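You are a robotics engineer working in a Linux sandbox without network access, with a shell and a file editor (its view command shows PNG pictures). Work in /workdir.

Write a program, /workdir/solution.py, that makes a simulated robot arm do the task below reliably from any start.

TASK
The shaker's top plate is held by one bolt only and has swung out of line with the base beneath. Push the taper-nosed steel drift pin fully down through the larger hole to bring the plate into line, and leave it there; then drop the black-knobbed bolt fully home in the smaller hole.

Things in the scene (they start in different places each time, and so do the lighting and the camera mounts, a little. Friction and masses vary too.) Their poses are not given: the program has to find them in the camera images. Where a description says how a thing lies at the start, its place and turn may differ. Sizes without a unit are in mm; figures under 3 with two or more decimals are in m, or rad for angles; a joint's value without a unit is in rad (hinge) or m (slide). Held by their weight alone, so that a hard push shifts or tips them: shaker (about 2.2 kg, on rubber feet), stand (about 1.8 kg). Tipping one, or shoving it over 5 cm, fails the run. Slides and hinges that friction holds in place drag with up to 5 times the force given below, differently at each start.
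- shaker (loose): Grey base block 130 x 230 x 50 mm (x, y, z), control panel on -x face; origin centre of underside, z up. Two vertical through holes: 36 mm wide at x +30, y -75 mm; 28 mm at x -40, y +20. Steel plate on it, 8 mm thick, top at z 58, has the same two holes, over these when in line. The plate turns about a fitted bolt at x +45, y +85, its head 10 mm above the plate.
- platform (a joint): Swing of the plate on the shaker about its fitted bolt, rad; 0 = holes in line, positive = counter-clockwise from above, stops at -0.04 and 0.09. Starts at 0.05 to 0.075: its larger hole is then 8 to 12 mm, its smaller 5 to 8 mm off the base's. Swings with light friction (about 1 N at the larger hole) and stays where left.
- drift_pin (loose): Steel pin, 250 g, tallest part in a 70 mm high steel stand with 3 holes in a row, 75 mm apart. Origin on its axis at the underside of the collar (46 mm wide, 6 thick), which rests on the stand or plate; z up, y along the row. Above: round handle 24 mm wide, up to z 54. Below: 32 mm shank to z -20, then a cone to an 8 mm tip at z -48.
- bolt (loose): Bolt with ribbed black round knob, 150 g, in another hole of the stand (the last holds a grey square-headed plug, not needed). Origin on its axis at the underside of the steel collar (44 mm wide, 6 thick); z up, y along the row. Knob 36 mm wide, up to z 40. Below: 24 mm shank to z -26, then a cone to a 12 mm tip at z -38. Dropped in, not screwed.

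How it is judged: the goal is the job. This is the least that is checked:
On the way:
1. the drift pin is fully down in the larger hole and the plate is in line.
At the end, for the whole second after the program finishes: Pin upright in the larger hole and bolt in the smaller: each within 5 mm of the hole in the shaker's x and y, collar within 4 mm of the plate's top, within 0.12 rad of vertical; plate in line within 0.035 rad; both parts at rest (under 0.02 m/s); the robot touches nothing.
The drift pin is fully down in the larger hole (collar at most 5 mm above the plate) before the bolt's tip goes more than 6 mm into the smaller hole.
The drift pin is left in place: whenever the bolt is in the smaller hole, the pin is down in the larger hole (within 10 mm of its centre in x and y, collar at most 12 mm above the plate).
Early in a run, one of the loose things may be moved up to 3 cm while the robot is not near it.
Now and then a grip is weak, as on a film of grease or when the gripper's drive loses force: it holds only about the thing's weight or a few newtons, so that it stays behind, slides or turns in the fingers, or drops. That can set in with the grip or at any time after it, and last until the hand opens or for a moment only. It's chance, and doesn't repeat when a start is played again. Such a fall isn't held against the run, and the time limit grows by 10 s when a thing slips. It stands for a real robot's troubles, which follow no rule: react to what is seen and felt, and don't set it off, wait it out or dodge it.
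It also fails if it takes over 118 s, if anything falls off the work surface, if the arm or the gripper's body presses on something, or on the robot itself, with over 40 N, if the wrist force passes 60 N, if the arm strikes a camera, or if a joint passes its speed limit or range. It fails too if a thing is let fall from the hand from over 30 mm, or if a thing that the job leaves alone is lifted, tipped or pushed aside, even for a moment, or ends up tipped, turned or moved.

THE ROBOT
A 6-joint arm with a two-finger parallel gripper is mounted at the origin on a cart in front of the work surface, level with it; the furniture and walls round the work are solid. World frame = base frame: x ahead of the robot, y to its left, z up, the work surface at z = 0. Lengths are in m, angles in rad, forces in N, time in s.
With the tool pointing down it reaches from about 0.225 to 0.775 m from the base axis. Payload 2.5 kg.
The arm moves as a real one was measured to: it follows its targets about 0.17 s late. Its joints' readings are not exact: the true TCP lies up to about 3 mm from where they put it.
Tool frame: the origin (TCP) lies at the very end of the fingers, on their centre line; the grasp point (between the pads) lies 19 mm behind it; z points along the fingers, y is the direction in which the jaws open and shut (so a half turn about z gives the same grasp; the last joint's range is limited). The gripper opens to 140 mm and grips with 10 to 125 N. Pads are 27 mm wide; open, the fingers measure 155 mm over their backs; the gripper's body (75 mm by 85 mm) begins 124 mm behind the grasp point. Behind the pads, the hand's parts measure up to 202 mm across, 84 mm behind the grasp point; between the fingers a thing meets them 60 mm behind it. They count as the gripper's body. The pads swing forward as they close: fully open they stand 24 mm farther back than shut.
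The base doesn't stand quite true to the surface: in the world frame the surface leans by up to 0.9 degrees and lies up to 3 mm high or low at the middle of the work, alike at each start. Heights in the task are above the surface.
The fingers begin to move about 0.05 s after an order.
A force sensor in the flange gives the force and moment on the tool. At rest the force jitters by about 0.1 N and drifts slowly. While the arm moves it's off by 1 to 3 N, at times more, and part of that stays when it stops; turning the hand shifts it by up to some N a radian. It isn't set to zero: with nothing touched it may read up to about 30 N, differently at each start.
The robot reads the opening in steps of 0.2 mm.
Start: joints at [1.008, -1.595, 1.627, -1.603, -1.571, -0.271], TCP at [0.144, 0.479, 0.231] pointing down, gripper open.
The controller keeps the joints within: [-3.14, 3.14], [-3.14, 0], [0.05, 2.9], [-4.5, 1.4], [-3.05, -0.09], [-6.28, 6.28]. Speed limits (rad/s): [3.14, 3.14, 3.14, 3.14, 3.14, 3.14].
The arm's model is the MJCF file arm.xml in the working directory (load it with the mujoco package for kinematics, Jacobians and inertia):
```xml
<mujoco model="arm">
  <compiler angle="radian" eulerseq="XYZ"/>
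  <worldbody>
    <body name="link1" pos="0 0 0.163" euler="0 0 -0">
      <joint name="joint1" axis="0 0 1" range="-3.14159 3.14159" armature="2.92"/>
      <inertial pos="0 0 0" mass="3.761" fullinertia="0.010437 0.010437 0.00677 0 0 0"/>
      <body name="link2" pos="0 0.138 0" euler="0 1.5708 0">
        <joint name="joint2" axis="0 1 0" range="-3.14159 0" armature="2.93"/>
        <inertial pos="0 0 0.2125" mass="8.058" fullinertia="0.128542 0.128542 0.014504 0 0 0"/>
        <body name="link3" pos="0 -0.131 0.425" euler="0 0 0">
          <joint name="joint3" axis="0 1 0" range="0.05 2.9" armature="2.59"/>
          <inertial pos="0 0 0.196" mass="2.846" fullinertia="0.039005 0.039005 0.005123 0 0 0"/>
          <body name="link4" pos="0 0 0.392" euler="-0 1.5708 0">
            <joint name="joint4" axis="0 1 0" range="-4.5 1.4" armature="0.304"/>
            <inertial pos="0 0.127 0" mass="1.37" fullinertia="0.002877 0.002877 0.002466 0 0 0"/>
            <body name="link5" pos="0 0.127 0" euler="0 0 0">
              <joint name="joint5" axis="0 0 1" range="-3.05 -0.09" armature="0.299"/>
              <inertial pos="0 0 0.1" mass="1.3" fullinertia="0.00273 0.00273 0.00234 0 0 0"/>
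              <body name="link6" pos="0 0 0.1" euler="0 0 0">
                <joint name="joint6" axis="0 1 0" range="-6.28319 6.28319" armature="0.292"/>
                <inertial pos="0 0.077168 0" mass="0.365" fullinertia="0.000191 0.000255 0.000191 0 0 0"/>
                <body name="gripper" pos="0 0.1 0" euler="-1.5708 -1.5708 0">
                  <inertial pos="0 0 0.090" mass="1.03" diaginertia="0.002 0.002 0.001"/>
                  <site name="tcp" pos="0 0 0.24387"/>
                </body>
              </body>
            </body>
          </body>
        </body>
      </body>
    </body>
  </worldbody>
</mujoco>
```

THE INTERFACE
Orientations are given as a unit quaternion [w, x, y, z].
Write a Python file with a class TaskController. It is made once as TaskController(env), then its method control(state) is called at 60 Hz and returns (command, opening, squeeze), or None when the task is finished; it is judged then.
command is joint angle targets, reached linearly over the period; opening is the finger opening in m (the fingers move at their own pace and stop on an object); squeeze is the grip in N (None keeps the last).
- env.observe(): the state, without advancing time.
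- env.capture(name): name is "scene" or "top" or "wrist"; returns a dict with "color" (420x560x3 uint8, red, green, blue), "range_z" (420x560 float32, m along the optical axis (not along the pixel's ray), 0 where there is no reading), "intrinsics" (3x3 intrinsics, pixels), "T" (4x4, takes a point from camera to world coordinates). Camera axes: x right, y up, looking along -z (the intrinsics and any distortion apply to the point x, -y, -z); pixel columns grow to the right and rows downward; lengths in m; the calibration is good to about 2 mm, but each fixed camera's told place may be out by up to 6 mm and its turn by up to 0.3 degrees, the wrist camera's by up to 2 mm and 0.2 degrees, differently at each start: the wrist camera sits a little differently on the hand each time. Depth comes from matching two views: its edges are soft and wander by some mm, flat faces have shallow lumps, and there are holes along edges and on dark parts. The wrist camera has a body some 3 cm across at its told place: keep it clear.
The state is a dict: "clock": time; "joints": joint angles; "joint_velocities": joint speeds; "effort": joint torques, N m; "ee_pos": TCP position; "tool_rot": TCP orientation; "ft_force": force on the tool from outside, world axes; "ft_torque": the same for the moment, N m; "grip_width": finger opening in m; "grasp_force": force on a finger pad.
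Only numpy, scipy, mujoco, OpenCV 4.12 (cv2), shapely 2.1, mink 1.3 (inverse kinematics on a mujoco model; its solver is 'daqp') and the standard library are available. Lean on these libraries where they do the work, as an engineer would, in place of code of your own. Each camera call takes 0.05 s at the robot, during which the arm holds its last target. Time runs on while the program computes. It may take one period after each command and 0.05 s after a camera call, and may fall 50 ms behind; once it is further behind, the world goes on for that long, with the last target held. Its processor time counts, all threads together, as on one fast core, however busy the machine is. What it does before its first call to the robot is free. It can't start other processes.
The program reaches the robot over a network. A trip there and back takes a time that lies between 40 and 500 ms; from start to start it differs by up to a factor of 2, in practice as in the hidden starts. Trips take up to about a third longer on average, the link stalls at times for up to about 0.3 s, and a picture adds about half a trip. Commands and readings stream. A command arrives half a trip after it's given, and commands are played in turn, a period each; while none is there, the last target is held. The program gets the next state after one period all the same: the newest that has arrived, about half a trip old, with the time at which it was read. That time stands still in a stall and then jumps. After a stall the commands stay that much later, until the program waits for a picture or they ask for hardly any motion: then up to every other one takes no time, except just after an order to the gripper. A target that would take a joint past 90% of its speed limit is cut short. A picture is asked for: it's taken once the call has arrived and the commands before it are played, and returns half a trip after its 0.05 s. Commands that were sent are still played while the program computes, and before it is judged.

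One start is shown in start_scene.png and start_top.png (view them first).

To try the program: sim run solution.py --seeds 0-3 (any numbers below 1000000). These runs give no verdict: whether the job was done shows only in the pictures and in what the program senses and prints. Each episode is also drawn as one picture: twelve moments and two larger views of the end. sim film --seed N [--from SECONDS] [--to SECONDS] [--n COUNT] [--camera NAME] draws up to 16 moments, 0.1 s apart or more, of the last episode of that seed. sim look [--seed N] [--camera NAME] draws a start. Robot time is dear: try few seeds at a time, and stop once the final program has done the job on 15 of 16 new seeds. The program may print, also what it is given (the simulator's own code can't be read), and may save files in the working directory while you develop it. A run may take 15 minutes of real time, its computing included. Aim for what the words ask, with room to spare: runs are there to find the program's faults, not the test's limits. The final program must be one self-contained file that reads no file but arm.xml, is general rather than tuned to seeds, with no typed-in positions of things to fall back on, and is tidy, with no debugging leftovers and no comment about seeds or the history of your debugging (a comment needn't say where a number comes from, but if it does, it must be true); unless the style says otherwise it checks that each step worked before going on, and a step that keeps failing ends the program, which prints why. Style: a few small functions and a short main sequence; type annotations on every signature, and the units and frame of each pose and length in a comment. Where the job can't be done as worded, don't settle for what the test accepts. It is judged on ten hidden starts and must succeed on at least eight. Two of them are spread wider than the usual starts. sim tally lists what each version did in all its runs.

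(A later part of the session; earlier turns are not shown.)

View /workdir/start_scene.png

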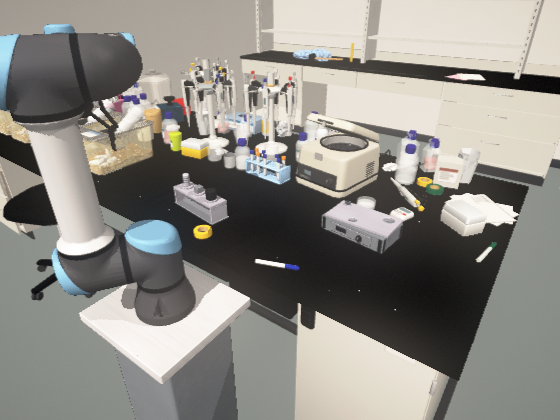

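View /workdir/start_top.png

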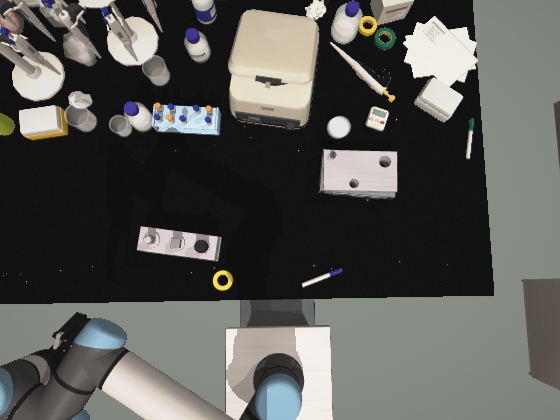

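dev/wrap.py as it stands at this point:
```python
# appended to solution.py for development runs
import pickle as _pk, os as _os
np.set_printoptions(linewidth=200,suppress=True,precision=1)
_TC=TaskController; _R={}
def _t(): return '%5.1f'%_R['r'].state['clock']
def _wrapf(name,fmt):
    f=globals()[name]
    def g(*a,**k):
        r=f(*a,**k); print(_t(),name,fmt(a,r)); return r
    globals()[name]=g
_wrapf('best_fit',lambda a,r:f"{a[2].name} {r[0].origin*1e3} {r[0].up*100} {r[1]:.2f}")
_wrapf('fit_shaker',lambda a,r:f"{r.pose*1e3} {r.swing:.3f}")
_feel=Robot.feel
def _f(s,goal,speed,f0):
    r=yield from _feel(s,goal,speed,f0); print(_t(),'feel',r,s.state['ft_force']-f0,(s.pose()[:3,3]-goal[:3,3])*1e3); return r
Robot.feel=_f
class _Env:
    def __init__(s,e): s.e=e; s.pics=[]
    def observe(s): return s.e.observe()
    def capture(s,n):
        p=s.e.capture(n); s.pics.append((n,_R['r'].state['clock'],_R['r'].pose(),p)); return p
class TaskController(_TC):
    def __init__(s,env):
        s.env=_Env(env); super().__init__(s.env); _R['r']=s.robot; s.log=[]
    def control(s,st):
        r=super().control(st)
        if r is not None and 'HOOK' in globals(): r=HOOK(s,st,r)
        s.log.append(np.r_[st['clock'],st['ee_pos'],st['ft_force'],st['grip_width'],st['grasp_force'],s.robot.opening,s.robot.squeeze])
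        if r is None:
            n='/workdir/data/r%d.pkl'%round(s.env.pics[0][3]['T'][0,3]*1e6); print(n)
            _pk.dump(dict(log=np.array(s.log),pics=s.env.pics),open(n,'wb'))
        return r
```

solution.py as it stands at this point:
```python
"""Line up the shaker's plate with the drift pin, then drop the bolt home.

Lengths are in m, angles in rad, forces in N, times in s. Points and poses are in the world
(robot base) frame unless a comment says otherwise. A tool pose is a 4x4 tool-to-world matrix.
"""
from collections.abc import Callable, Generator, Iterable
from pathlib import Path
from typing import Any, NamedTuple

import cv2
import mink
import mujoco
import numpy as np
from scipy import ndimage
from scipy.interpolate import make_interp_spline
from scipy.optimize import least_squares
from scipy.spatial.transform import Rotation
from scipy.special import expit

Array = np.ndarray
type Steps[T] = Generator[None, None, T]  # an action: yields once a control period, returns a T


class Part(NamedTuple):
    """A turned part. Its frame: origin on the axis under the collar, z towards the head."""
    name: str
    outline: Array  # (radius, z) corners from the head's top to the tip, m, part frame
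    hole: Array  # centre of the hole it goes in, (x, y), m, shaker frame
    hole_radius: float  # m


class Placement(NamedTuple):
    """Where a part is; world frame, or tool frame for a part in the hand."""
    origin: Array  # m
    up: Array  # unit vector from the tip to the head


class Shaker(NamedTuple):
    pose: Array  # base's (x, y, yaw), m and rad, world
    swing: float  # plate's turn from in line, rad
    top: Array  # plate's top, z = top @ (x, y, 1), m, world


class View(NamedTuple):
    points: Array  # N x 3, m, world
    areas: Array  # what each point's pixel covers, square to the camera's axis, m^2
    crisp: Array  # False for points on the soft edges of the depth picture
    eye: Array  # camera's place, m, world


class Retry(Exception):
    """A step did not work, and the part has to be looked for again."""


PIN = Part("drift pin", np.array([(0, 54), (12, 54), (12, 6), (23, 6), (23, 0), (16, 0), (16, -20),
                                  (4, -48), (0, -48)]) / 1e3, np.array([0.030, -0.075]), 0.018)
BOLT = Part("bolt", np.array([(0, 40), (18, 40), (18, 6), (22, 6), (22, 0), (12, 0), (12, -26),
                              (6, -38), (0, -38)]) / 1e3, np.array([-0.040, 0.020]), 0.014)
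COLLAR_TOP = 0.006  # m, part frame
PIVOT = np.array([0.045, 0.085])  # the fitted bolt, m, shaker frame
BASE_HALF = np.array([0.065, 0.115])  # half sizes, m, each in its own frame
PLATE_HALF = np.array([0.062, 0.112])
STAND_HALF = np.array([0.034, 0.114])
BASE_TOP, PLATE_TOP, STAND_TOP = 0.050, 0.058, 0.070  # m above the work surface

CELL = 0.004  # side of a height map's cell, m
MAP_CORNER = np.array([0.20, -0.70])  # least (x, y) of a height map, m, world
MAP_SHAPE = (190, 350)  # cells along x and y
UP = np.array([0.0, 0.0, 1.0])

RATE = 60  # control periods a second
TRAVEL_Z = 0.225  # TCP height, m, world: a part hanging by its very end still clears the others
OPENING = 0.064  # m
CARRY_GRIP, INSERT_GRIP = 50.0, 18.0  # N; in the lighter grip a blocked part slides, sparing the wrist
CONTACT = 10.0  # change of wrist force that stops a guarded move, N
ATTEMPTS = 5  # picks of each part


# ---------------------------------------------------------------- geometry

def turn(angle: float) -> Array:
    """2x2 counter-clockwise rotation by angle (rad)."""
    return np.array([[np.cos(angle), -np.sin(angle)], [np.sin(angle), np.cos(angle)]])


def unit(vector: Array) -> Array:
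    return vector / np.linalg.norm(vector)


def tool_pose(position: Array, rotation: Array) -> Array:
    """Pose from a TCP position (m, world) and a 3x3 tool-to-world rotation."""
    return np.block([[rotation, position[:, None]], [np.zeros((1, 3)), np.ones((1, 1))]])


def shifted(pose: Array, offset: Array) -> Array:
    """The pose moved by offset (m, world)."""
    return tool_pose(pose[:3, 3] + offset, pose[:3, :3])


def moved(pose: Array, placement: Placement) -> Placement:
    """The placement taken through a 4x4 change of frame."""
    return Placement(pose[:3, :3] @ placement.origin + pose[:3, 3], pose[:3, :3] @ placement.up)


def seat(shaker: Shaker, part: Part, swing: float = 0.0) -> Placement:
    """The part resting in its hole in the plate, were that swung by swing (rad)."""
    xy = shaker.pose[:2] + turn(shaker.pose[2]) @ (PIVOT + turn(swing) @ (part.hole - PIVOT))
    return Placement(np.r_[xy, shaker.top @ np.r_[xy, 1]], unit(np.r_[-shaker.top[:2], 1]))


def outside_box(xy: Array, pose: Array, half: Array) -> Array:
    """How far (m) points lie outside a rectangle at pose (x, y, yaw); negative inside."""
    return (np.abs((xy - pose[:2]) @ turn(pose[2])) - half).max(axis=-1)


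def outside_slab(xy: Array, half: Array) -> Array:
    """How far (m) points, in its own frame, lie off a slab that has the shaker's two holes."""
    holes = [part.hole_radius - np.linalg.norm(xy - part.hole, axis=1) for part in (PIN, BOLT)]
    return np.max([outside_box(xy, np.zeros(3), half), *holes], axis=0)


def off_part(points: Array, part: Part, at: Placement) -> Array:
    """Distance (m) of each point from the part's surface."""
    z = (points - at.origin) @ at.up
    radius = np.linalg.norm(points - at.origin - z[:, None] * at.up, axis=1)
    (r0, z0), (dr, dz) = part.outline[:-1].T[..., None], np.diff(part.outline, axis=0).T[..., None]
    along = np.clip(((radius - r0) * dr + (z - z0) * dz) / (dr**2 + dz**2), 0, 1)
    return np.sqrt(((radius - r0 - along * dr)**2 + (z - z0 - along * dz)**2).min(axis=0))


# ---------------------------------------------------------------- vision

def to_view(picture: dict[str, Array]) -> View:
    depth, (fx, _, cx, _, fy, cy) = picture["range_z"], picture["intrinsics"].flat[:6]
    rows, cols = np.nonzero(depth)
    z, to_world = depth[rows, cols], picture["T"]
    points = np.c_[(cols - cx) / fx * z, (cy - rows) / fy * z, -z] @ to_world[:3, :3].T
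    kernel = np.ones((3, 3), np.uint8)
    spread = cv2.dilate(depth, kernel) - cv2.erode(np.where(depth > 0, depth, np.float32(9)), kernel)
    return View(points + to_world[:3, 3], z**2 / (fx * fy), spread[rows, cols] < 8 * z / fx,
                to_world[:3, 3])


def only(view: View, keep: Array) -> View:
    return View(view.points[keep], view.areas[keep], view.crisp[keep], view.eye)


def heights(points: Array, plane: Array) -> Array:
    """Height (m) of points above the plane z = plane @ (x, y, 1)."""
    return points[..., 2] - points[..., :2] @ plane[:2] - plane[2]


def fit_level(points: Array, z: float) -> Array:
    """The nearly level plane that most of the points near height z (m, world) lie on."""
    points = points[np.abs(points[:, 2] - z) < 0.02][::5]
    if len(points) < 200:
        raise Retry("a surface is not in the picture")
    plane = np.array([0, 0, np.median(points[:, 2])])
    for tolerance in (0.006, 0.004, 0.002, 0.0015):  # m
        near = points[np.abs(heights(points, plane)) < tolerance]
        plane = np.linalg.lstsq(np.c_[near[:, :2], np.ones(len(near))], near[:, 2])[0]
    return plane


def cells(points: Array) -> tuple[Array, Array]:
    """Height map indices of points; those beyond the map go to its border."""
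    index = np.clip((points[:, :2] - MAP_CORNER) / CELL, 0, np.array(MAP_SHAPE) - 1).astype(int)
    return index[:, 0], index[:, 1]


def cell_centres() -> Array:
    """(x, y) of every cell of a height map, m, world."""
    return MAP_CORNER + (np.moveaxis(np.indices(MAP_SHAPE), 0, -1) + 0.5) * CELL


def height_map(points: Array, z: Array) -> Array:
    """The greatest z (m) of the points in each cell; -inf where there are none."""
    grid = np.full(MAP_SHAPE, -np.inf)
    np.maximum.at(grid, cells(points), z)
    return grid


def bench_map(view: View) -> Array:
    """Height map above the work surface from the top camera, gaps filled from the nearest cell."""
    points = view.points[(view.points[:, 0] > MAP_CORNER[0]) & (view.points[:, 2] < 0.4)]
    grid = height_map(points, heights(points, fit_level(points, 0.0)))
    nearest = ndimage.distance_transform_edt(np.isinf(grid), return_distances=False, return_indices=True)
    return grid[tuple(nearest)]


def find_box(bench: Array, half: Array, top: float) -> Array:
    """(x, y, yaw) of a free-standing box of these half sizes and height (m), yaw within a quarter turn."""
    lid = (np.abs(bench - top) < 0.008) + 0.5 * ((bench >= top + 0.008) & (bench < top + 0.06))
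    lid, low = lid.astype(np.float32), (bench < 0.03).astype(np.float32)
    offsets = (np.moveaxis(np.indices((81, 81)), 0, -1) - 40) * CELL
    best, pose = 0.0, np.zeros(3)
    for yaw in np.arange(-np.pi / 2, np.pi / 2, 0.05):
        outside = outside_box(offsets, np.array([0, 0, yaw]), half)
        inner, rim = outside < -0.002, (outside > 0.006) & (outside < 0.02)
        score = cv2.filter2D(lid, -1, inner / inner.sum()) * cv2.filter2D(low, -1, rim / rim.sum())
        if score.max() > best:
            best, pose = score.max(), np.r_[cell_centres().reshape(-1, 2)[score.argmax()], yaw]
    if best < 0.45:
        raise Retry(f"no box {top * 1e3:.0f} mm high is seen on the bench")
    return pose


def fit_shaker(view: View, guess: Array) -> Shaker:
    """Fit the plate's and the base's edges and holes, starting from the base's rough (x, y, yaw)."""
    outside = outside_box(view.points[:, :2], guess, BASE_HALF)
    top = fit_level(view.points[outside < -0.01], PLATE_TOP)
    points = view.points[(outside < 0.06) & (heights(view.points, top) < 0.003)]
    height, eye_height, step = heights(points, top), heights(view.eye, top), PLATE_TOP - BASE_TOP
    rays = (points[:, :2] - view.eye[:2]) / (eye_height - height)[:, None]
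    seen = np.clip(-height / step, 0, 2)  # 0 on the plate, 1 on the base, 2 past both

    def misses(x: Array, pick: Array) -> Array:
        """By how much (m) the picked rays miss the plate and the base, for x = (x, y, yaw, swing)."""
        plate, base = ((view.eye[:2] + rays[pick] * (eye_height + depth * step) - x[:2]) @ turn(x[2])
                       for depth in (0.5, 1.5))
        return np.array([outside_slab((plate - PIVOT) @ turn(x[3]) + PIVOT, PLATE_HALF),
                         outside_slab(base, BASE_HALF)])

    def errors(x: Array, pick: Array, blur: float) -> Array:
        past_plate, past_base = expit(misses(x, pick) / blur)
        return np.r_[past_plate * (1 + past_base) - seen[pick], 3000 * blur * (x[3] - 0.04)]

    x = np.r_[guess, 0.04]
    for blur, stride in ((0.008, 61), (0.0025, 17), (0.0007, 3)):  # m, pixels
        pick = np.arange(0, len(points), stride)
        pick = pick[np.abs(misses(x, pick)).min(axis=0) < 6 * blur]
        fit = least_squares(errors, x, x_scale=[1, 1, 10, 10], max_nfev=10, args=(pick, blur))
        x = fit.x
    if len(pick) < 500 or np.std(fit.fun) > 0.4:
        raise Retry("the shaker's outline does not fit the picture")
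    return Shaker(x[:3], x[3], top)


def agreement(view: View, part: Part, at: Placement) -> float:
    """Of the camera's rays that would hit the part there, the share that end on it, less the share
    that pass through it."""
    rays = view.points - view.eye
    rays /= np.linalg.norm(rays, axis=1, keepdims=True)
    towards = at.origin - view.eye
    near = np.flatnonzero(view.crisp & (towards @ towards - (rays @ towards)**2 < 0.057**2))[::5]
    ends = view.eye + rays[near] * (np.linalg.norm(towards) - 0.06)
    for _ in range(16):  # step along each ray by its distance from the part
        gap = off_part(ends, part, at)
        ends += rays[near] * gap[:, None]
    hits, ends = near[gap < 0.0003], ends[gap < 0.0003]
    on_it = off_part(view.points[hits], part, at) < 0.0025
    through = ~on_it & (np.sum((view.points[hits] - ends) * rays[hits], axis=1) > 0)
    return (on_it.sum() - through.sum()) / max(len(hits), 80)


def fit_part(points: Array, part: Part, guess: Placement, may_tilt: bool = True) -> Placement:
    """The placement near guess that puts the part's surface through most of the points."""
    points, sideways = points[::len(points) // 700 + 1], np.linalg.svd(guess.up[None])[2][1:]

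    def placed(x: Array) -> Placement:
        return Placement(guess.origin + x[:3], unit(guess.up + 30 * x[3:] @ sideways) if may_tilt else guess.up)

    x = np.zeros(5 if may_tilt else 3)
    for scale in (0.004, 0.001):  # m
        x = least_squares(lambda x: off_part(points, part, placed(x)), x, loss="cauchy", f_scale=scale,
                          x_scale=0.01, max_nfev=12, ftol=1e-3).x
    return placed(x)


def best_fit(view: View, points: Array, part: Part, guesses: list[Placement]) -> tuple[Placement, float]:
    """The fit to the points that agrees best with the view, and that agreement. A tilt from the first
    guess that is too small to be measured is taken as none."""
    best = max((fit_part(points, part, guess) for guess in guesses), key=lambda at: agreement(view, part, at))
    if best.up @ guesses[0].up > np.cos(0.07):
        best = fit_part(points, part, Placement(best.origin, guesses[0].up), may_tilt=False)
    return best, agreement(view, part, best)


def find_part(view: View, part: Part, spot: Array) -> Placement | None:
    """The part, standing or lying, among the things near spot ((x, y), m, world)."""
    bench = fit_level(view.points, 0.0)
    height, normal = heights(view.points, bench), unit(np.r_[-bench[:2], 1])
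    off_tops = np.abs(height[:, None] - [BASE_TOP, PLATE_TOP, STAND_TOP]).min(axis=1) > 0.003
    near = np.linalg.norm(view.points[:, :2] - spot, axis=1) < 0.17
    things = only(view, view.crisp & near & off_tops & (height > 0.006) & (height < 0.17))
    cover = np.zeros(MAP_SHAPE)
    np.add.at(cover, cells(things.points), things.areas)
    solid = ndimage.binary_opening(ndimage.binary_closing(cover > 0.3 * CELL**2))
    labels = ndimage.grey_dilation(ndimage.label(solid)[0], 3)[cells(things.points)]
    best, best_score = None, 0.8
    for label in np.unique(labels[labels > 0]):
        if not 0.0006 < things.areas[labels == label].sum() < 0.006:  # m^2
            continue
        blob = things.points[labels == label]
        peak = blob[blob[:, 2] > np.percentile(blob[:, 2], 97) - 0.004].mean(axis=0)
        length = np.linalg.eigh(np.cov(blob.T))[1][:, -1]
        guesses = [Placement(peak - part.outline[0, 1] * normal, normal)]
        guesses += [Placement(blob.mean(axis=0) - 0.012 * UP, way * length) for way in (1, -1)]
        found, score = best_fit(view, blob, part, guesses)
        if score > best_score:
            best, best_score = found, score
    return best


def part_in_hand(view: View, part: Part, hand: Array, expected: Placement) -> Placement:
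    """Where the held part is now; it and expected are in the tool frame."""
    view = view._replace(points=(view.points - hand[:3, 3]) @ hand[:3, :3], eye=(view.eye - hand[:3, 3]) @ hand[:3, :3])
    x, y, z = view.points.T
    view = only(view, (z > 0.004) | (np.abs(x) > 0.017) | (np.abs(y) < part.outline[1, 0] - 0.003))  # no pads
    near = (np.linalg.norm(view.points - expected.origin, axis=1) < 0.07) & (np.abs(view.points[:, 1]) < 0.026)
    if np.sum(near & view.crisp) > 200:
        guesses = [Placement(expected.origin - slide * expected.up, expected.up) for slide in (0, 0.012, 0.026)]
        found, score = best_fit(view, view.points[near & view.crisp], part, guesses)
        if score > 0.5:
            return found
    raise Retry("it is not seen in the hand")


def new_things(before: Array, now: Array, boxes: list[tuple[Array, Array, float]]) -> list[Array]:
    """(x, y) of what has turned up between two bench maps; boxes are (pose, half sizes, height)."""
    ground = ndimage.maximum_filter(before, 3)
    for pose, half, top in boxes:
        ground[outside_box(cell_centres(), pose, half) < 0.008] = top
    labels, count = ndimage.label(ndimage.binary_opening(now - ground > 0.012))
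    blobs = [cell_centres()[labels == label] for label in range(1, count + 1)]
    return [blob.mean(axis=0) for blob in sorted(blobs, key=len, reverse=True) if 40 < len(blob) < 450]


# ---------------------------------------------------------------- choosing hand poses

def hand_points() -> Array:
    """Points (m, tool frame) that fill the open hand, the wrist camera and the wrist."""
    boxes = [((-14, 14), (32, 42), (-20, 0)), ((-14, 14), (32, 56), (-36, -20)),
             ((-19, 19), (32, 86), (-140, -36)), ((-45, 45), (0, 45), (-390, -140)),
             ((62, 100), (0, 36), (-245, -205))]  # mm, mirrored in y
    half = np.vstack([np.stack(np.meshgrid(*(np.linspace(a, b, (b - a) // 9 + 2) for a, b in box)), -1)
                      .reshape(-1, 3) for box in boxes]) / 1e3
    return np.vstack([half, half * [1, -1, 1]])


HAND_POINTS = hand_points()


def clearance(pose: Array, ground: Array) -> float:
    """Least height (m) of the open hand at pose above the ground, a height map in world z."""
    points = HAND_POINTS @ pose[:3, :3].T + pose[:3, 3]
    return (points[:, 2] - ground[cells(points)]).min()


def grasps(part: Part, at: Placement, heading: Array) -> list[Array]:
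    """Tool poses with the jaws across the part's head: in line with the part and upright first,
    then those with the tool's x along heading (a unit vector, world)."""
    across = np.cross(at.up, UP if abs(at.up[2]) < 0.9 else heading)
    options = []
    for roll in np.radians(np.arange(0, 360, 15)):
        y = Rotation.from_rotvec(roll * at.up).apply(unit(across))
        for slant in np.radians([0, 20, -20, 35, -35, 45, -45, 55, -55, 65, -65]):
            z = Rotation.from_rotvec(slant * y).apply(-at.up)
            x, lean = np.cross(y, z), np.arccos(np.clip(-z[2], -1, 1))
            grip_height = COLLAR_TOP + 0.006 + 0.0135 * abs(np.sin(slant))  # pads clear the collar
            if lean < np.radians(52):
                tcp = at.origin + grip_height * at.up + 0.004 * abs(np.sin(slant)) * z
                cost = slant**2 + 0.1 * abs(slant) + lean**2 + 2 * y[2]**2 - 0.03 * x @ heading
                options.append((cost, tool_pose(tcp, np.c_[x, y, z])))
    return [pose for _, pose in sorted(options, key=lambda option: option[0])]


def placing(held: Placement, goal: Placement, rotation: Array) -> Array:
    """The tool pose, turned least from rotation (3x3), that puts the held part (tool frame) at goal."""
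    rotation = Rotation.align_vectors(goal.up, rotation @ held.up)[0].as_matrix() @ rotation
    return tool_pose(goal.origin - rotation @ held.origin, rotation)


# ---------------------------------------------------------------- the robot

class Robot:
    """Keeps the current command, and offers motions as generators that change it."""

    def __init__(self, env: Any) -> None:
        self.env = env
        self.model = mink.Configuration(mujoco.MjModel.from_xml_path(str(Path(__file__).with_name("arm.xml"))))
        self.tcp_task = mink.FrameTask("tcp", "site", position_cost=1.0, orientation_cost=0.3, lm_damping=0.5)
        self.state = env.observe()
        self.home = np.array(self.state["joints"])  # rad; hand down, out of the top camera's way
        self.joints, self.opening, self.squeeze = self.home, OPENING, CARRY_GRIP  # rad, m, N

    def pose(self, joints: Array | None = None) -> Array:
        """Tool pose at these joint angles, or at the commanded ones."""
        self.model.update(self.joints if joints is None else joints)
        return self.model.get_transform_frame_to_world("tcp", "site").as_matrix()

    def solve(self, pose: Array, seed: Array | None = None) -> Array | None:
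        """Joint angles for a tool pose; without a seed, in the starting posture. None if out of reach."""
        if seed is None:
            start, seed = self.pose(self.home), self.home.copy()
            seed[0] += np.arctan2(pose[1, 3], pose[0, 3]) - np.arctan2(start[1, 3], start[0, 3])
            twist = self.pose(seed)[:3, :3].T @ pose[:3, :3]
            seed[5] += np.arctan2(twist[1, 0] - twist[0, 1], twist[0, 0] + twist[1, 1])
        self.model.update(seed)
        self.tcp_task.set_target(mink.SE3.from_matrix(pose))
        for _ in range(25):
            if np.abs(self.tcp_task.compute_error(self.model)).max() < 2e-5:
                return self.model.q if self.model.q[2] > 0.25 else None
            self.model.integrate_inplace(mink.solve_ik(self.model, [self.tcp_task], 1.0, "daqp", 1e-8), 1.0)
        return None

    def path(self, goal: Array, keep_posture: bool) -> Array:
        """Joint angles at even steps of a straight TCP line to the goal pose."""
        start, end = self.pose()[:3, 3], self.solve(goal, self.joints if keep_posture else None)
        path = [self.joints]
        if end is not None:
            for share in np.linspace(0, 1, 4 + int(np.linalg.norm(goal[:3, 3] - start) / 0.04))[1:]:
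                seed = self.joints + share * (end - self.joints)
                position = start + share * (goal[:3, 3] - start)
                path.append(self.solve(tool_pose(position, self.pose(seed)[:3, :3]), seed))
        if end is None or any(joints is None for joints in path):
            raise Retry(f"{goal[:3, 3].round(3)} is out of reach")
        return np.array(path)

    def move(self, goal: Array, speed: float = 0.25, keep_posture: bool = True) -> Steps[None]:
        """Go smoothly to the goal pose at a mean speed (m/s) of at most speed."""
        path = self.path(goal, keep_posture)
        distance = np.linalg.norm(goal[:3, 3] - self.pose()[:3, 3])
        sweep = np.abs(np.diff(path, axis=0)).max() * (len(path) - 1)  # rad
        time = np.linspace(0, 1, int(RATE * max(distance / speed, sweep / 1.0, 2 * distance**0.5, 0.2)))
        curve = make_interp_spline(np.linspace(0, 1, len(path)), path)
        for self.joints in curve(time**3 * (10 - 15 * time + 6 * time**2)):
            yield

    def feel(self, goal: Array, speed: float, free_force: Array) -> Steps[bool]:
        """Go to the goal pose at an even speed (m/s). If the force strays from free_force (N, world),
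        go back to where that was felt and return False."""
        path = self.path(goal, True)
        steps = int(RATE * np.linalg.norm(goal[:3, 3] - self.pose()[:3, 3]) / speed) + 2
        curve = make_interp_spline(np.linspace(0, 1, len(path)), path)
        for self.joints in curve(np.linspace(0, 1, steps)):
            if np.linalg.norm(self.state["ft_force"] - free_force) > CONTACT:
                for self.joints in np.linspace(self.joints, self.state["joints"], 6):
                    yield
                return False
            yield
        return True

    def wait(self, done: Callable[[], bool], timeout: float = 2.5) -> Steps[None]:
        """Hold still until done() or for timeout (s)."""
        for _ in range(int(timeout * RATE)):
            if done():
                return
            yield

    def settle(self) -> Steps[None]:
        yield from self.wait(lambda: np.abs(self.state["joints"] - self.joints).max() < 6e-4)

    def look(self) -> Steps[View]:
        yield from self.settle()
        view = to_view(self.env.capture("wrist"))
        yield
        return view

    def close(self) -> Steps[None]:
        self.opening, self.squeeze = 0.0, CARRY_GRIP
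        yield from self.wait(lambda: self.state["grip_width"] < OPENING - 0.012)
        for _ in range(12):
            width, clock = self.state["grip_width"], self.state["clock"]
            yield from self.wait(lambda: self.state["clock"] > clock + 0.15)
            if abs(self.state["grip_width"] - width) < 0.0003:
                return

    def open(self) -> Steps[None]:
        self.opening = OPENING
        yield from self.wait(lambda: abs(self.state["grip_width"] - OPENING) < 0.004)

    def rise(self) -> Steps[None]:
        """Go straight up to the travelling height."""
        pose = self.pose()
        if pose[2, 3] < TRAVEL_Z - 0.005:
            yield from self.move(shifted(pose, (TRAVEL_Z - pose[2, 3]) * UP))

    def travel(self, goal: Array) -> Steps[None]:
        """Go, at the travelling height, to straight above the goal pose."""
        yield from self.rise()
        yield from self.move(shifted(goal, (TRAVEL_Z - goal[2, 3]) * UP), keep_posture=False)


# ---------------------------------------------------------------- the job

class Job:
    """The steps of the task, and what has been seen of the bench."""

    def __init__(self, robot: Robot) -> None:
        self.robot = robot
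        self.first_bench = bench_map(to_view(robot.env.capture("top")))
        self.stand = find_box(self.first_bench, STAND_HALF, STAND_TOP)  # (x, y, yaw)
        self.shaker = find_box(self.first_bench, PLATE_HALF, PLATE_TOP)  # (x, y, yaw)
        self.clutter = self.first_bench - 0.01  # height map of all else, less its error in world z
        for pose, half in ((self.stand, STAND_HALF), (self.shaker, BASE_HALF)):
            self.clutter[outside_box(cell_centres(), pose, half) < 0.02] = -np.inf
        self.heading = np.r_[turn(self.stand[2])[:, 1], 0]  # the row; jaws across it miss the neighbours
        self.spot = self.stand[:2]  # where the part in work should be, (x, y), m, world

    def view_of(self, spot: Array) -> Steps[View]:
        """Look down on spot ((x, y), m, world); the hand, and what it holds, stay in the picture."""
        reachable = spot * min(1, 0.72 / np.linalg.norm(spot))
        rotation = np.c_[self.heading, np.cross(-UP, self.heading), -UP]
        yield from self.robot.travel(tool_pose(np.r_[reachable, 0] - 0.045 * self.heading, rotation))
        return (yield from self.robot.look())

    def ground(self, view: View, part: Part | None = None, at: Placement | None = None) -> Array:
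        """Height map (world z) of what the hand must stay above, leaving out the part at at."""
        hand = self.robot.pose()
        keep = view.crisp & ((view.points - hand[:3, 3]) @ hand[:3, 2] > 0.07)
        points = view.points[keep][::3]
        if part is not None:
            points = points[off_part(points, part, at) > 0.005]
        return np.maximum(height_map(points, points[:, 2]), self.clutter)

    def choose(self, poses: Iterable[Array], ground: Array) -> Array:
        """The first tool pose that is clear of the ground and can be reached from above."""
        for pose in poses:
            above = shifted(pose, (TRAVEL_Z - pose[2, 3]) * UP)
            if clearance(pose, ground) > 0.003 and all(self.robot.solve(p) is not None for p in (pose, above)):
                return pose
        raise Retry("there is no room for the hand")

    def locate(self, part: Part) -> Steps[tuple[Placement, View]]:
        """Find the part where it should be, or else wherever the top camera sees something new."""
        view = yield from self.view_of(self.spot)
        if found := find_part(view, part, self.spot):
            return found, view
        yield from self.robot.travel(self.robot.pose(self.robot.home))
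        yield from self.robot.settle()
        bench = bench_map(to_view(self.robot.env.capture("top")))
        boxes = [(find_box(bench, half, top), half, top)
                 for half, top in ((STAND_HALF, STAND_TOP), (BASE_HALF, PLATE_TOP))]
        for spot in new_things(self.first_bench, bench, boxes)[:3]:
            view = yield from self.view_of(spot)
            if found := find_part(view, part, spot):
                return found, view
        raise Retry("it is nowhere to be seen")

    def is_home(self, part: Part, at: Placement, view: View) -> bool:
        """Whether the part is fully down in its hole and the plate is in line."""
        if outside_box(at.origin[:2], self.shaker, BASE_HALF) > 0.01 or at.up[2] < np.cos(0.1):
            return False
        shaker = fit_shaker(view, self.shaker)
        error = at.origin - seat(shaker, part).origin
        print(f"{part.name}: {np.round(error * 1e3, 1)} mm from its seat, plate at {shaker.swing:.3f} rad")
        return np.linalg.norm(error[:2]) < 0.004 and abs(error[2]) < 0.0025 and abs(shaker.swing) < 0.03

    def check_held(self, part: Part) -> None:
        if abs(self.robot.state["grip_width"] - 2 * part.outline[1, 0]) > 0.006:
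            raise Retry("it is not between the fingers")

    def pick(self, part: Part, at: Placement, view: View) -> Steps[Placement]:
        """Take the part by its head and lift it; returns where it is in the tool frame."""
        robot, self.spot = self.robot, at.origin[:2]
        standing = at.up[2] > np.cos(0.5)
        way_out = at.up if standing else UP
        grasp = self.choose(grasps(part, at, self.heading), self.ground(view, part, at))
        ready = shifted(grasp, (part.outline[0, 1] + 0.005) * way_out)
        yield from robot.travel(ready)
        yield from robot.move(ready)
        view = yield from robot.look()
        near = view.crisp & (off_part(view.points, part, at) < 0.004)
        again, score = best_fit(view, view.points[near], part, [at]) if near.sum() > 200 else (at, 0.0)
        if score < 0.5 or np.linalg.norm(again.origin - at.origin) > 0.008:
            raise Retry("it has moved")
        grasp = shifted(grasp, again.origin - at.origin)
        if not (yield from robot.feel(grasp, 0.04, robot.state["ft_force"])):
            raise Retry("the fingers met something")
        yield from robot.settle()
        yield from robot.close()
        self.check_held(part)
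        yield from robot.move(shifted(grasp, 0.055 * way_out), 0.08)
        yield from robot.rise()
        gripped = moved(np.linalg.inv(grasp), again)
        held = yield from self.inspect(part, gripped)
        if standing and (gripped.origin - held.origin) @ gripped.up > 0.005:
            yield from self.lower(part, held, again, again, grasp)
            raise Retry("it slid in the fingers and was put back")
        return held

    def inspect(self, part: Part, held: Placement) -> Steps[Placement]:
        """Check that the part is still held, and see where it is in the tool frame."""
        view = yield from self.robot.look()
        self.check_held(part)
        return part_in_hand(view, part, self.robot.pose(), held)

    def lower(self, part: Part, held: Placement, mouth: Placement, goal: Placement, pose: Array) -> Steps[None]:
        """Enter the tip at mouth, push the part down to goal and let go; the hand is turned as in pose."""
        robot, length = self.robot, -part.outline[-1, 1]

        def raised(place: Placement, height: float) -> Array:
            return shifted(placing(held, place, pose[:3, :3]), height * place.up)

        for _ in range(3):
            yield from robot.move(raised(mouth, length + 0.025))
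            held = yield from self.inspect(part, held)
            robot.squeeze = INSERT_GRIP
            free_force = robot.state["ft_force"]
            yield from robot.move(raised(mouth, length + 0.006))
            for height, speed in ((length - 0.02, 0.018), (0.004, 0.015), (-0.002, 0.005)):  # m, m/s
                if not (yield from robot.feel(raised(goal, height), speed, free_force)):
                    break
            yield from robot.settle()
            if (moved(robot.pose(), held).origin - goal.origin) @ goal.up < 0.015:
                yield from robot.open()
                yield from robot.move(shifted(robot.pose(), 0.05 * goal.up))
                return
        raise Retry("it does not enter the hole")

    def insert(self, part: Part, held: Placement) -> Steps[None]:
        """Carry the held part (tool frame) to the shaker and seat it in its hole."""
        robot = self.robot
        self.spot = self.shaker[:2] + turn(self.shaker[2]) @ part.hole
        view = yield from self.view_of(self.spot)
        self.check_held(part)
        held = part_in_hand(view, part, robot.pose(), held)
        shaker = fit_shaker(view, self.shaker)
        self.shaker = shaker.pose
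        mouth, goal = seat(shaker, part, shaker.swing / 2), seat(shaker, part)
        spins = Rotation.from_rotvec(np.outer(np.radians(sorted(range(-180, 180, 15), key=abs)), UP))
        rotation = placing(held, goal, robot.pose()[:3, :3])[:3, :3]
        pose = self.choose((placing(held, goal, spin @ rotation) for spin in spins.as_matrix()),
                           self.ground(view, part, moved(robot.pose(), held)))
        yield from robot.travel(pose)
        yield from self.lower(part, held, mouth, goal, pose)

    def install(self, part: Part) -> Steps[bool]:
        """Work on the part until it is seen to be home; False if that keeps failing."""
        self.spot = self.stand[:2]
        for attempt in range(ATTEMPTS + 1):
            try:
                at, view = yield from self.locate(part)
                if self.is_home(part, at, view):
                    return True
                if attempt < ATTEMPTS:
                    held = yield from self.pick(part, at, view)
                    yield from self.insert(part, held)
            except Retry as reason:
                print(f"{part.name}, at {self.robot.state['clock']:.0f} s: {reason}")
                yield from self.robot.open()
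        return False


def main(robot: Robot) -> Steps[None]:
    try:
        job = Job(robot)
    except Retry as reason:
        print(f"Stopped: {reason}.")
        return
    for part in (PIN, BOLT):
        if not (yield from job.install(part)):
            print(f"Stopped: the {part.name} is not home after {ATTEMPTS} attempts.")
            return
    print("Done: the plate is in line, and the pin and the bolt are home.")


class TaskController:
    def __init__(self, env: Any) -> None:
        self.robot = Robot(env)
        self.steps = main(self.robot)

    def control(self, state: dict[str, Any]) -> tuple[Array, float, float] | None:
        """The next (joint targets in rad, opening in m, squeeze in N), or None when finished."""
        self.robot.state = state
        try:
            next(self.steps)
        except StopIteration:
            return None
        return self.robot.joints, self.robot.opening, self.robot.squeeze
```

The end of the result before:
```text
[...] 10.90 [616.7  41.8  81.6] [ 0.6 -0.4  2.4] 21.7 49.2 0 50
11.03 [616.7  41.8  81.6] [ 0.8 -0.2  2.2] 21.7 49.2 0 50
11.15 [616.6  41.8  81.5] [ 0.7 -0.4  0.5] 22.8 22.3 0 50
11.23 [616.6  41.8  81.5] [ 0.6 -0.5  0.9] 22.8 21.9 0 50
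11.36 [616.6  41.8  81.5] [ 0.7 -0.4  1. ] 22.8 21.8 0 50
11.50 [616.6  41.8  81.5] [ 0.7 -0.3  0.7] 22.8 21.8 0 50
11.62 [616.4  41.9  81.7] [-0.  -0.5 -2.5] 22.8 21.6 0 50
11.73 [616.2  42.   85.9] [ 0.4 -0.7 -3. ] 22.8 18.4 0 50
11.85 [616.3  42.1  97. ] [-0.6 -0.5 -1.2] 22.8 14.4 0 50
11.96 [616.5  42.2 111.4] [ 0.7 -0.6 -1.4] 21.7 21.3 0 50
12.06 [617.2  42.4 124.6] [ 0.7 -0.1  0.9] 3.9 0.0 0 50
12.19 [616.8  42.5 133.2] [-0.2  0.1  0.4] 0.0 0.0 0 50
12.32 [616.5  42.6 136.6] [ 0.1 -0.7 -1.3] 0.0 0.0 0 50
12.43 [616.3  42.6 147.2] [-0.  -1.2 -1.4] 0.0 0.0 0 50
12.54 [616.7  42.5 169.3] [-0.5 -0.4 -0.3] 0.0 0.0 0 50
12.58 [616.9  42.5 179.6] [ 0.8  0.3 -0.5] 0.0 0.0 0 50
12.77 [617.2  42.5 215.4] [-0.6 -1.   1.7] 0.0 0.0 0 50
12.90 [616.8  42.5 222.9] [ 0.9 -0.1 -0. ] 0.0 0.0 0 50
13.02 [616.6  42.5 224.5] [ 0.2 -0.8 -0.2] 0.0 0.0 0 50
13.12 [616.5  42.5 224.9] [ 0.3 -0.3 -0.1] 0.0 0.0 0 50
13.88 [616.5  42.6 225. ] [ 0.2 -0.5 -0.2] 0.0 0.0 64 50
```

```bash
cd /workdir; python - <<'E'
s=open('solution.py').read()
def rep(a,b):
    global s
    assert s.count(a)==1,a
    s=s.replace(a,b)
rep('''CARRY_GRIP, INSERT_GRIP = 50.0, 18.0  # N; in the lighter grip a blocked part slides, sparing the wrist
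''','''LIGHT_GRIP = 20.0  # N, in line with the part: if blocked, it slides before the wrist is overloaded
FIRM_GRIP = 60.0  # N, at a slant to the part, whose weight then tries to turn it
''')
rep("ATTEMPTS = 5 ","ATTEMPTS = 6 ")
rep('''    boxes = [((-14, 14), (32, 42), (-20, 0)), ((-14, 14), (32, 56), (-36, -20)),
             ((-19, 19), (32, 86), (-140, -36)), ((-45, 45), (0, 45), (-390, -140)),
             ((62, 100), (0, 36), (-245, -205))]  # mm, mirrored in y''','''    boxes = [((-14, 14), (32, 44), (-15, 0)), ((-14, 14), (32, 56), (-35, -15)),
             ((-14, 14), (32, 72), (-44, -35)), ((-19, 19), (32, 84), (-140, -44)),
             ((-45, 45), (0, 45), (-390, -140)), ((62, 100), (0, 36), (-245, -205))]  # mm, mirrored in y''')
rep('''OPENING, CARRY_GRIP  # rad, m, N
''','''OPENING, LIGHT_GRIP  # rad, m, N
        self.lost_at: Array | None = None  # TCP (x, y), m, world, when the closed hand became empty

    def update(self, state: dict[str, Any]) -> None:
        self.state = state
        if self.opening == 0 and state["grip_width"] < 0.016 and self.lost_at is None:
            self.lost_at = state["ee_pos"][:2]

    def grips_well(self) -> bool:
        return self.state["grasp_force"] > 0.7 * self.squeeze
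''')
rep("self.robot.state = state","self.robot.update(state)")
rep('''(N, world),
        go back to where that was felt and return False."""''','''(N, world)
        or the hand loses its load, go back to where that was felt and return False."""''')
rep("free_force) > CONTACT:","free_force) > CONTACT or self.lost_at is not None:")
rep('''    def settle(self) -> Steps[None]:
        yield from self.wait(lambda: np.abs(self.state["joints"] - self.joints).max() < 6e-4)
''','''    def settle(self, tolerance: float = 6e-4) -> Steps[None]:
        """Wait until every joint is within tolerance (rad) of its target."""
        yield from self.wait(lambda: np.abs(self.state["joints"] - self.joints).max() < tolerance, 1.5)
''')
a=s.index("    def close(self)");b=s.index("    def rise(")
s=s[:a]+'''    def close(self, squeeze: float) -> Steps[None]:
        """Close the hand with squeeze (N), until the fingers have stopped."""
        self.opening, self.squeeze = 0.0, squeeze
        yield from self.wait(lambda: self.state["grip_width"] < OPENING - 0.012)
        for _ in range(12):
            width, clock = self.state["grip_width"], self.state["clock"]
            yield from self.wait(lambda: self.state["clock"] > clock + 0.15)
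            if abs(self.state["grip_width"] - width) < 0.0003:
                return

    def open(self) -> Steps[None]:
        self.opening, self.lost_at = OPENING, None
        yield from self.wait(lambda: abs(self.state["grip_width"] - OPENING) < 0.004)

'''+s[b:]
a=s.index("    def check_held(");b=s.index("    def insert(")
s=s[:a]+'''    def holds(self, part: Part) -> bool:
        return abs(self.robot.state["grip_width"] - 2 * part.outline[1, 0]) < 0.007

    def inspect(self, part: Part, held: Placement, view: View) -> Placement:
        """Check that the part is still held, and see where it now is in the tool frame."""
        if not self.holds(part):
            raise Retry("it is not between the fingers")
        return part_in_hand(view, part, self.robot.pose(), held)

    def pick(self, part: Part, at: Placement, view: View) -> Steps[Placement]:
        """Take the part by its head and lift it; returns where it is in the tool frame."""
        robot, self.spot = self.robot, at.origin[:2]
        standing = at.up[2] > np.cos(0.5)
        way_out = at.up if standing else UP
        grasp = self.choose(grasps(part, at, self.heading), self.ground(view, part, at))
        ready = shifted(grasp, (part.outline[0, 1] + 0.005) * way_out)
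        yield from robot.travel(ready)
        yield from robot.move(ready)
        view = yield from robot.look()
        near = view.crisp & (off_part(view.points, part, at) < 0.004)
        again, score = best_fit(view, view.points[near], part, [at]) if near.sum() > 200 else (at, 0.0)
        if score < 0.6 or np.linalg.norm(again.origin - at.origin) > 0.008:
            raise Retry("it has moved")
        self.grasp = shifted(grasp, again.origin - at.origin)
        if not (yield from robot.feel(self.grasp, 0.04, robot.state["ft_force"])):
            raise Retry("the fingers met something")
        yield from robot.settle(0.002)
        yield from robot.close(LIGHT_GRIP if grasp[:3, 2] @ at.up < -0.99 else FIRM_GRIP)
        if not (self.holds(part) and robot.grips_well()):
            raise Retry("the grip did not take")
        yield from robot.move(shifted(self.grasp, 0.055 * way_out), 0.08)
        yield from robot.rise()
        gripped = moved(np.linalg.inv(self.grasp), again)
        held = self.inspect(part, gripped, (yield from robot.look()))
        if standing and ((gripped.origin - held.origin) @ gripped.up > 0.005 or not robot.grips_well()):
            raise Retry("it is sliding in the fingers")
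        return held

    def lower(self, part: Part, held: Placement, mouth: Placement, goal: Placement) -> Steps[None]:
        """Enter the held part's tip at mouth, push the part down to goal and let go."""
        robot, rotation, length = self.robot, self.robot.pose()[:3, :3], -part.outline[-1, 1]

        def raised(place: Placement, height: float) -> Array:
            return shifted(placing(held, place, rotation), height * place.up)

        for _ in range(2):
            yield from robot.move(raised(mouth, length + 0.025))
            held = self.inspect(part, held, (yield from robot.look()))
            free_force = robot.state["ft_force"]
            yield from robot.move(raised(mouth, length + 0.01))
            for height, speed in ((length - 0.02, 0.015), (0.002, 0.015), (-0.0005, 0.005)):  # m, m/s
                if not (yield from robot.feel(raised(goal, height), speed, free_force)):
                    break
            yield from robot.settle(0.003)
            if robot.lost_at is not None:
                raise Retry("it fell from the fingers")
            if (moved(robot.pose(), held).origin - goal.origin) @ goal.up < 0.015:
                yield from robot.open()
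                return
        raise Retry("it does not enter the hole")

'''+s[b:]
rep('''        self.check_held(part)
        held = part_in_hand(view, part, robot.pose(), held)
''','''        held = self.inspect(part, held, view)
''')
rep('''mouth, goal, pose)

''','''mouth, goal)

    def let_go(self, part: Part) -> Steps[None]:
        """Empty the hand after a failed step: a part that is still held goes back where it came from."""
        robot = self.robot
        if self.holds(part) and not np.allclose(robot.pose(), self.grasp, atol=0.002):
            self.spot = self.grasp[:2, 3]
            yield from robot.travel(self.grasp)
            yield from robot.move(shifted(self.grasp, 0.09 * UP))
            yield from robot.settle()
            yield from robot.feel(self.grasp, 0.02, robot.state["ft_force"])
            yield from robot.settle(0.003)
        if robot.lost_at is not None:
            self.spot = robot.lost_at
        yield from robot.open()

''')
rep('''{reason}")
                yield from self.robot.open()''','''{reason}")
                yield from self.let_go(part)''')
rep('''  # where the part in work should be, (x, y), m, world
''','''  # where the part in work should be, (x, y), m, world
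        self.grasp = robot.pose()  # tool pose of the latest pick
''')
open('solution.py','w').write(s)
s=open('dev/wrap.py').read()
s=s.replace("_wrapf('best_fit',lambda a,r:f\"{a[2].name} {r[0].origin*1e3} {r[0].up*100} {r[1]:.2f}\")","""_bf=best_fit
def best_fit(*a):
    r=_bf(*a)
    if r[1]>.65 or len(a[3])==1 or abs(r[0].origin[0])<.1: print(_t(),'fit',f"{a[2].name} {r[0].origin*1e3} {r[0].up*100} {r[1]:.2f}")
    return r""")
s=s.replace("print(_t(),'feel',r,","(not r) and print(_t(),'feel',r,")
s=s.replace("        s.log.append(","""        w=s.robot.opening==0 and s.robot.grips_well()
        if w!=getattr(s,'w',False) and s.robot.opening==0: print(_t(),'grip',w,st['ee_pos']*1e3,round(st['grip_width']*1e3,1),round(st['grasp_force'],1))
        s.w=w
        s.log.append(""")
open('dev/wrap.py','w').write(s)
E
cat solution.py dev/wrap.py > dbg.py; time sim run dbg.py --seeds 2-5
```

```text
seed 2: ran (51.28 s, 2.94 s of it while the program computed)
  peaks (forces smoothed over 0.04 s; joint_speed as a share of its limit): {'wrist_N': 5.01, 'joint_speed': 0.43}
  printed:
      5.5 fit drift pin [ 520.3 -191.2   71. ] [ -0.1   1.  100. ] 1.00
      8.1 fit drift pin [ 520.8 -190.4   70.8] [ -0.1   1.  100. ] 1.00
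     10.9 grip True [ 520.8 -190.3   83. ] 23.0 20.7
     13.7 fit drift pin [-0.6  1.9 12.4] [   0.   -0. -100.] 0.98
     16.0 fit drift pin [-0.5  1.3 12.5] [   0.   -0. -100.] 0.96
     16.0 fit_shaker [ 614.4  154.4 -233.4] 0.046
     18.5 fit drift pin [-0.4  1.4 12.4] [   0.   -0. -100.] 0.96
     26.7 fit drift pin [626.2  73.5  56.8] [ -0.2   1.2 100. ] 1.00
     26.7 fit_shaker [ 614.1  154.6 -244.2] 0.013
    drift pin: [ 1.2 -1.1 -0.3] mm from its seat, plate at 0.013 rad
     29.3 fit bolt [ 505.7 -264.1   71.8] [ -0.1   1.  100. ] 1.00
     29.3 fit bolt [ 534.8 -116.8   58.2] [ -0.1   1.  100. ] 0.70
     31.7 fit bolt [ 506.8 -262.9   71.5] [ -0.1   1.  100. ] 1.00
     34.1 grip True [ 506.8 -262.8   83.6] 34.6 21.7
     36.8 fit bolt [-1.1  1.2 12.2] [  -0.   -0. -100.] 1.00
     39.8 fit bolt [-1.1  1.1 12.3] [  -0.   -0. -100.] 1.00
     39.8 fit_shaker [ 614.9  153.8 -241.4] 0.008
     42.3 fit bolt [-0.9  0.1 12.4] [  -0.   -0. -100.] 1.00
     49.5 fit bolt [581.6 181.6  55.5] [ -0.2   1.3 100. ] 1.00
     49.5 fit_shaker [ 615.   153.5 -238.7] 0.007
    bolt: [ 0.7 -0.7 -0.2] mm from its seat, plate at 0.007 rad
    Done: the plate is in line, and the pin and the bolt are home.
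    /workdir/data/r343751.pkl
seed 3: ran (55.33 s, 2.34 s of it while the program computed)
  peaks (forces smoothed over 0.04 s; joint_speed as a share of its limit): {'wrist_N': 5.15, 'joint_speed': 0.38}
  printed:
      4.7 fit drift pin [519.3  30.5  68.8] [  0.1   1.2 100. ] 0.98
      7.4 fit drift pin [519.6  31.4  68.9] [  0.1   1.2 100. ] 1.00
     10.3 grip True [519.7  31.5  80.9] 23.0 20.3
     13.2 fit drift pin [-0.2  0.2 12.1] [   0.   -0. -100.] 0.98
     16.7 fit drift pin [-0.4  1.  12.2] [   0.   -0. -100.] 0.97
     16.7 fit_shaker [ 570.4 -295.2   59.7] 0.054
     19.5 fit drift pin [-0.5  1.  12.2] [   0.   -0. -100.] 0.95
     27.8 fit drift pin [ 603.7 -368.3   61.5] [  0.2   1.  100. ] 0.99
     27.8 fit_shaker [ 570.1 -295.2   50.5] 0.008
    drift pin: [-0.1  0.3 -0.2] mm from its seat, plate at 0.008 rad
     31.2 fit bolt [527.6 105.5  55.9] [  0.1   1.3 100. ] 0.76
     31.2 fit bolt [534.9 181.   67. ] [  0.1   1.3 100. ] 1.00
     34.4 fit bolt [535.5 182.6  67.4] [  0.1   1.3 100. ] 0.98
     36.9 grip True [535.7 182.7  79.6] 34.6 20.1
     39.9 fit bolt [-2.5  1.  12.1] [   0.    0. -100.] 1.00
     43.4 fit bolt [-2.2  0.5 12.2] [   0.    0. -100.] 1.00
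     43.4 fit_shaker [ 571.  -295.1   53.7] 0.003
     45.9 fit bolt [-1.9  1.1 12.3] [   0.    0. -100.] 1.00
     53.5 fit bolt [ 528.8 -278.6   60.4] [  0.2   1.  100. ] 1.00
     53.5 fit_shaker [ 570.9 -295.3   52.9] 0.003
    bolt: [-1.2 -1.2  0. ] mm from its seat, plate at 0.003 rad
    Done: the plate is in line, and the pin and the bolt are home.
    /workdir/data/r359020.pkl
seed 4: ran (49.95 s, 3.02 s of it while the program computed)
  peaks (forces smoothed over 0.04 s; joint_speed as a share of its limit): {'wrist_N': 6.3, 'joint_speed': 0.4}
  printed:
      6.1 fit drift pin [ 646.4 -226.7   69.8] [  0.1   1.1 100. ] 0.99
      8.6 fit drift pin [ 646.1 -225.9   69.9] [  0.1   1.1 100. ] 0.98
     11.2 grip True [ 646.1 -225.8   81.9] 23.2 15.0
     13.9 fit drift pin [-1.2  1.  12.4] [   0.   -0. -100.] 0.97
     16.0 fit drift pin [-1.1  0.7 12.3] [   0.   -0. -100.] 0.93
     16.0 fit_shaker [ 585.1  105.5 -238. ] 0.056
     18.5 fit drift pin [-0.9  0.3 12.3] [   0.   -0. -100.] 0.95
     26.2 fit drift pin [597.3  24.2  55.2] [  0.1   1.2 100. ] 0.99
     26.2 fit_shaker [ 585.1  105.7 -248.7] 0.012
    drift pin: [ 1.6 -1.5 -0. ] mm from its seat, plate at 0.012 rad
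     28.6 fit bolt [ 644.6 -150.8   69.1] [  0.1   1.1 100. ] 0.99
     28.6 fit bolt [ 763.9 -201.4   -0.1] [  0.1   1.1 100. ] 0.81
     28.6 fit bolt [ 788.5 -315.8  -20.2] [-12.2   5.   99.1] 0.66
     31.4 fit bolt [ 644.3 -149.    69.1] [  0.1   1.1 100. ] 0.95
     33.6 grip True [ 644.4 -149.    81.2] 34.8 20.9
     36.5 fit bolt [-2.3  0.1 12.4] [  -0.   -0. -100.] 1.00
     38.8 fit bolt [-2.4  0.8 12.3] [  -0.   -0. -100.] 1.00
     38.8 fit_shaker [ 585.9  105.2 -243.9] 0.011
     41.2 fit bolt [-2.3  0.6 12.4] [  -0.   -0. -100.] 1.00
     48.3 fit bolt [551.1 133.1  54. ] [  0.    1.3 100. ] 1.00
     48.3 fit_shaker [ 586.   105.1 -241.6] 0.010
    bolt: [-0.8 -1.   0.1] mm from its seat, plate at 0.010 rad
    Done: the plate is in line, and the pin and the bolt are home.
    /workdir/data/r359785.pkl
seed 5: ran (55.28 s, 2.76 s of it while the program computed)
  peaks (forces smoothed over 0.04 s; joint_speed as a share of its limit): {'wrist_N': 3.37, 'joint_speed': 0.38}
  printed:
      4.4 fit drift pin [541.3 358.9  65. ] [ -0.1   1.3 100. ] 1.00
      7.3 fit drift pin [541.5 358.8  65. ] [ -0.1   1.3 100. ] 0.99
     10.2 grip True [541.4 358.9  77. ] 23.2 14.1
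     13.1 fit drift pin [-1.4  2.2 12.4] [  -0.    0. -100.] 0.96
     17.2 fit drift pin [-1.1  2.9 15.5] [  -0.    0. -100.] 0.94
     17.2 fit_shaker [ 384.4 -163.5 -116.5] 0.054
     19.8 fit drift pin [-1.3  2.2 15.4] [  -0.    0. -100.] 0.92
     28.1 fit drift pin [ 403.5 -241.1   59.6] [ -0.    0.9 100. ] 0.98
     28.1 fit_shaker [ 383.7 -162.6 -126. ] 0.013
    drift pin: [-0.5 -0.3 -0.3] mm from its seat, plate at 0.013 rad
     31.7 fit bolt [500.1 213.2  66.6] [ -0.1   1.3 100. ] 1.00
     31.7 fit bolt [520.8 285.7  53.8] [ -0.1   1.3 100. ] 0.76
     34.3 fit bolt [500.8 214.4  66.3] [ -0.1   1.3 100. ] 1.00
     36.8 grip True [500.8 214.6  78.3] 34.6 21.6
     39.9 fit bolt [-0.8  0.5 12.2] [  -0.    0. -100.] 1.00
     43.0 fit bolt [-0.9  1.8 12.1] [  -0.    0. -100.] 1.00
     43.0 fit_shaker [ 384.7 -163.7 -121.4] 0.004
     45.7 fit bolt [-0.5  1.7 12.2] [  -0.    0. -100.] 1.00
     53.3 fit bolt [ 346.1 -139.4   58.2] [  0.    0.9 100. ] 0.99
     53.3 fit_shaker [ 384.3 -163.7 -122.3] 0.005
    bolt: [-1.  -0.4 -0.2] mm from its seat, plate at 0.005 rad
    Done: the plate is in line, and the pin and the bolt are home.
    /workdir/data/r334097.pkl
seed 2 drawn, picture: /workdir/pics/film_10_2.png
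seed 3 drawn, picture: /workdir/pics/film_10_3.png
seed 4 drawn, picture: /workdir/pics/film_10_4.png
seed 5 drawn, picture: /workdir/pics/film_10_5.png
4 run

real	1m23.542s
user	0m0.025s
sys	0m0.011s
```

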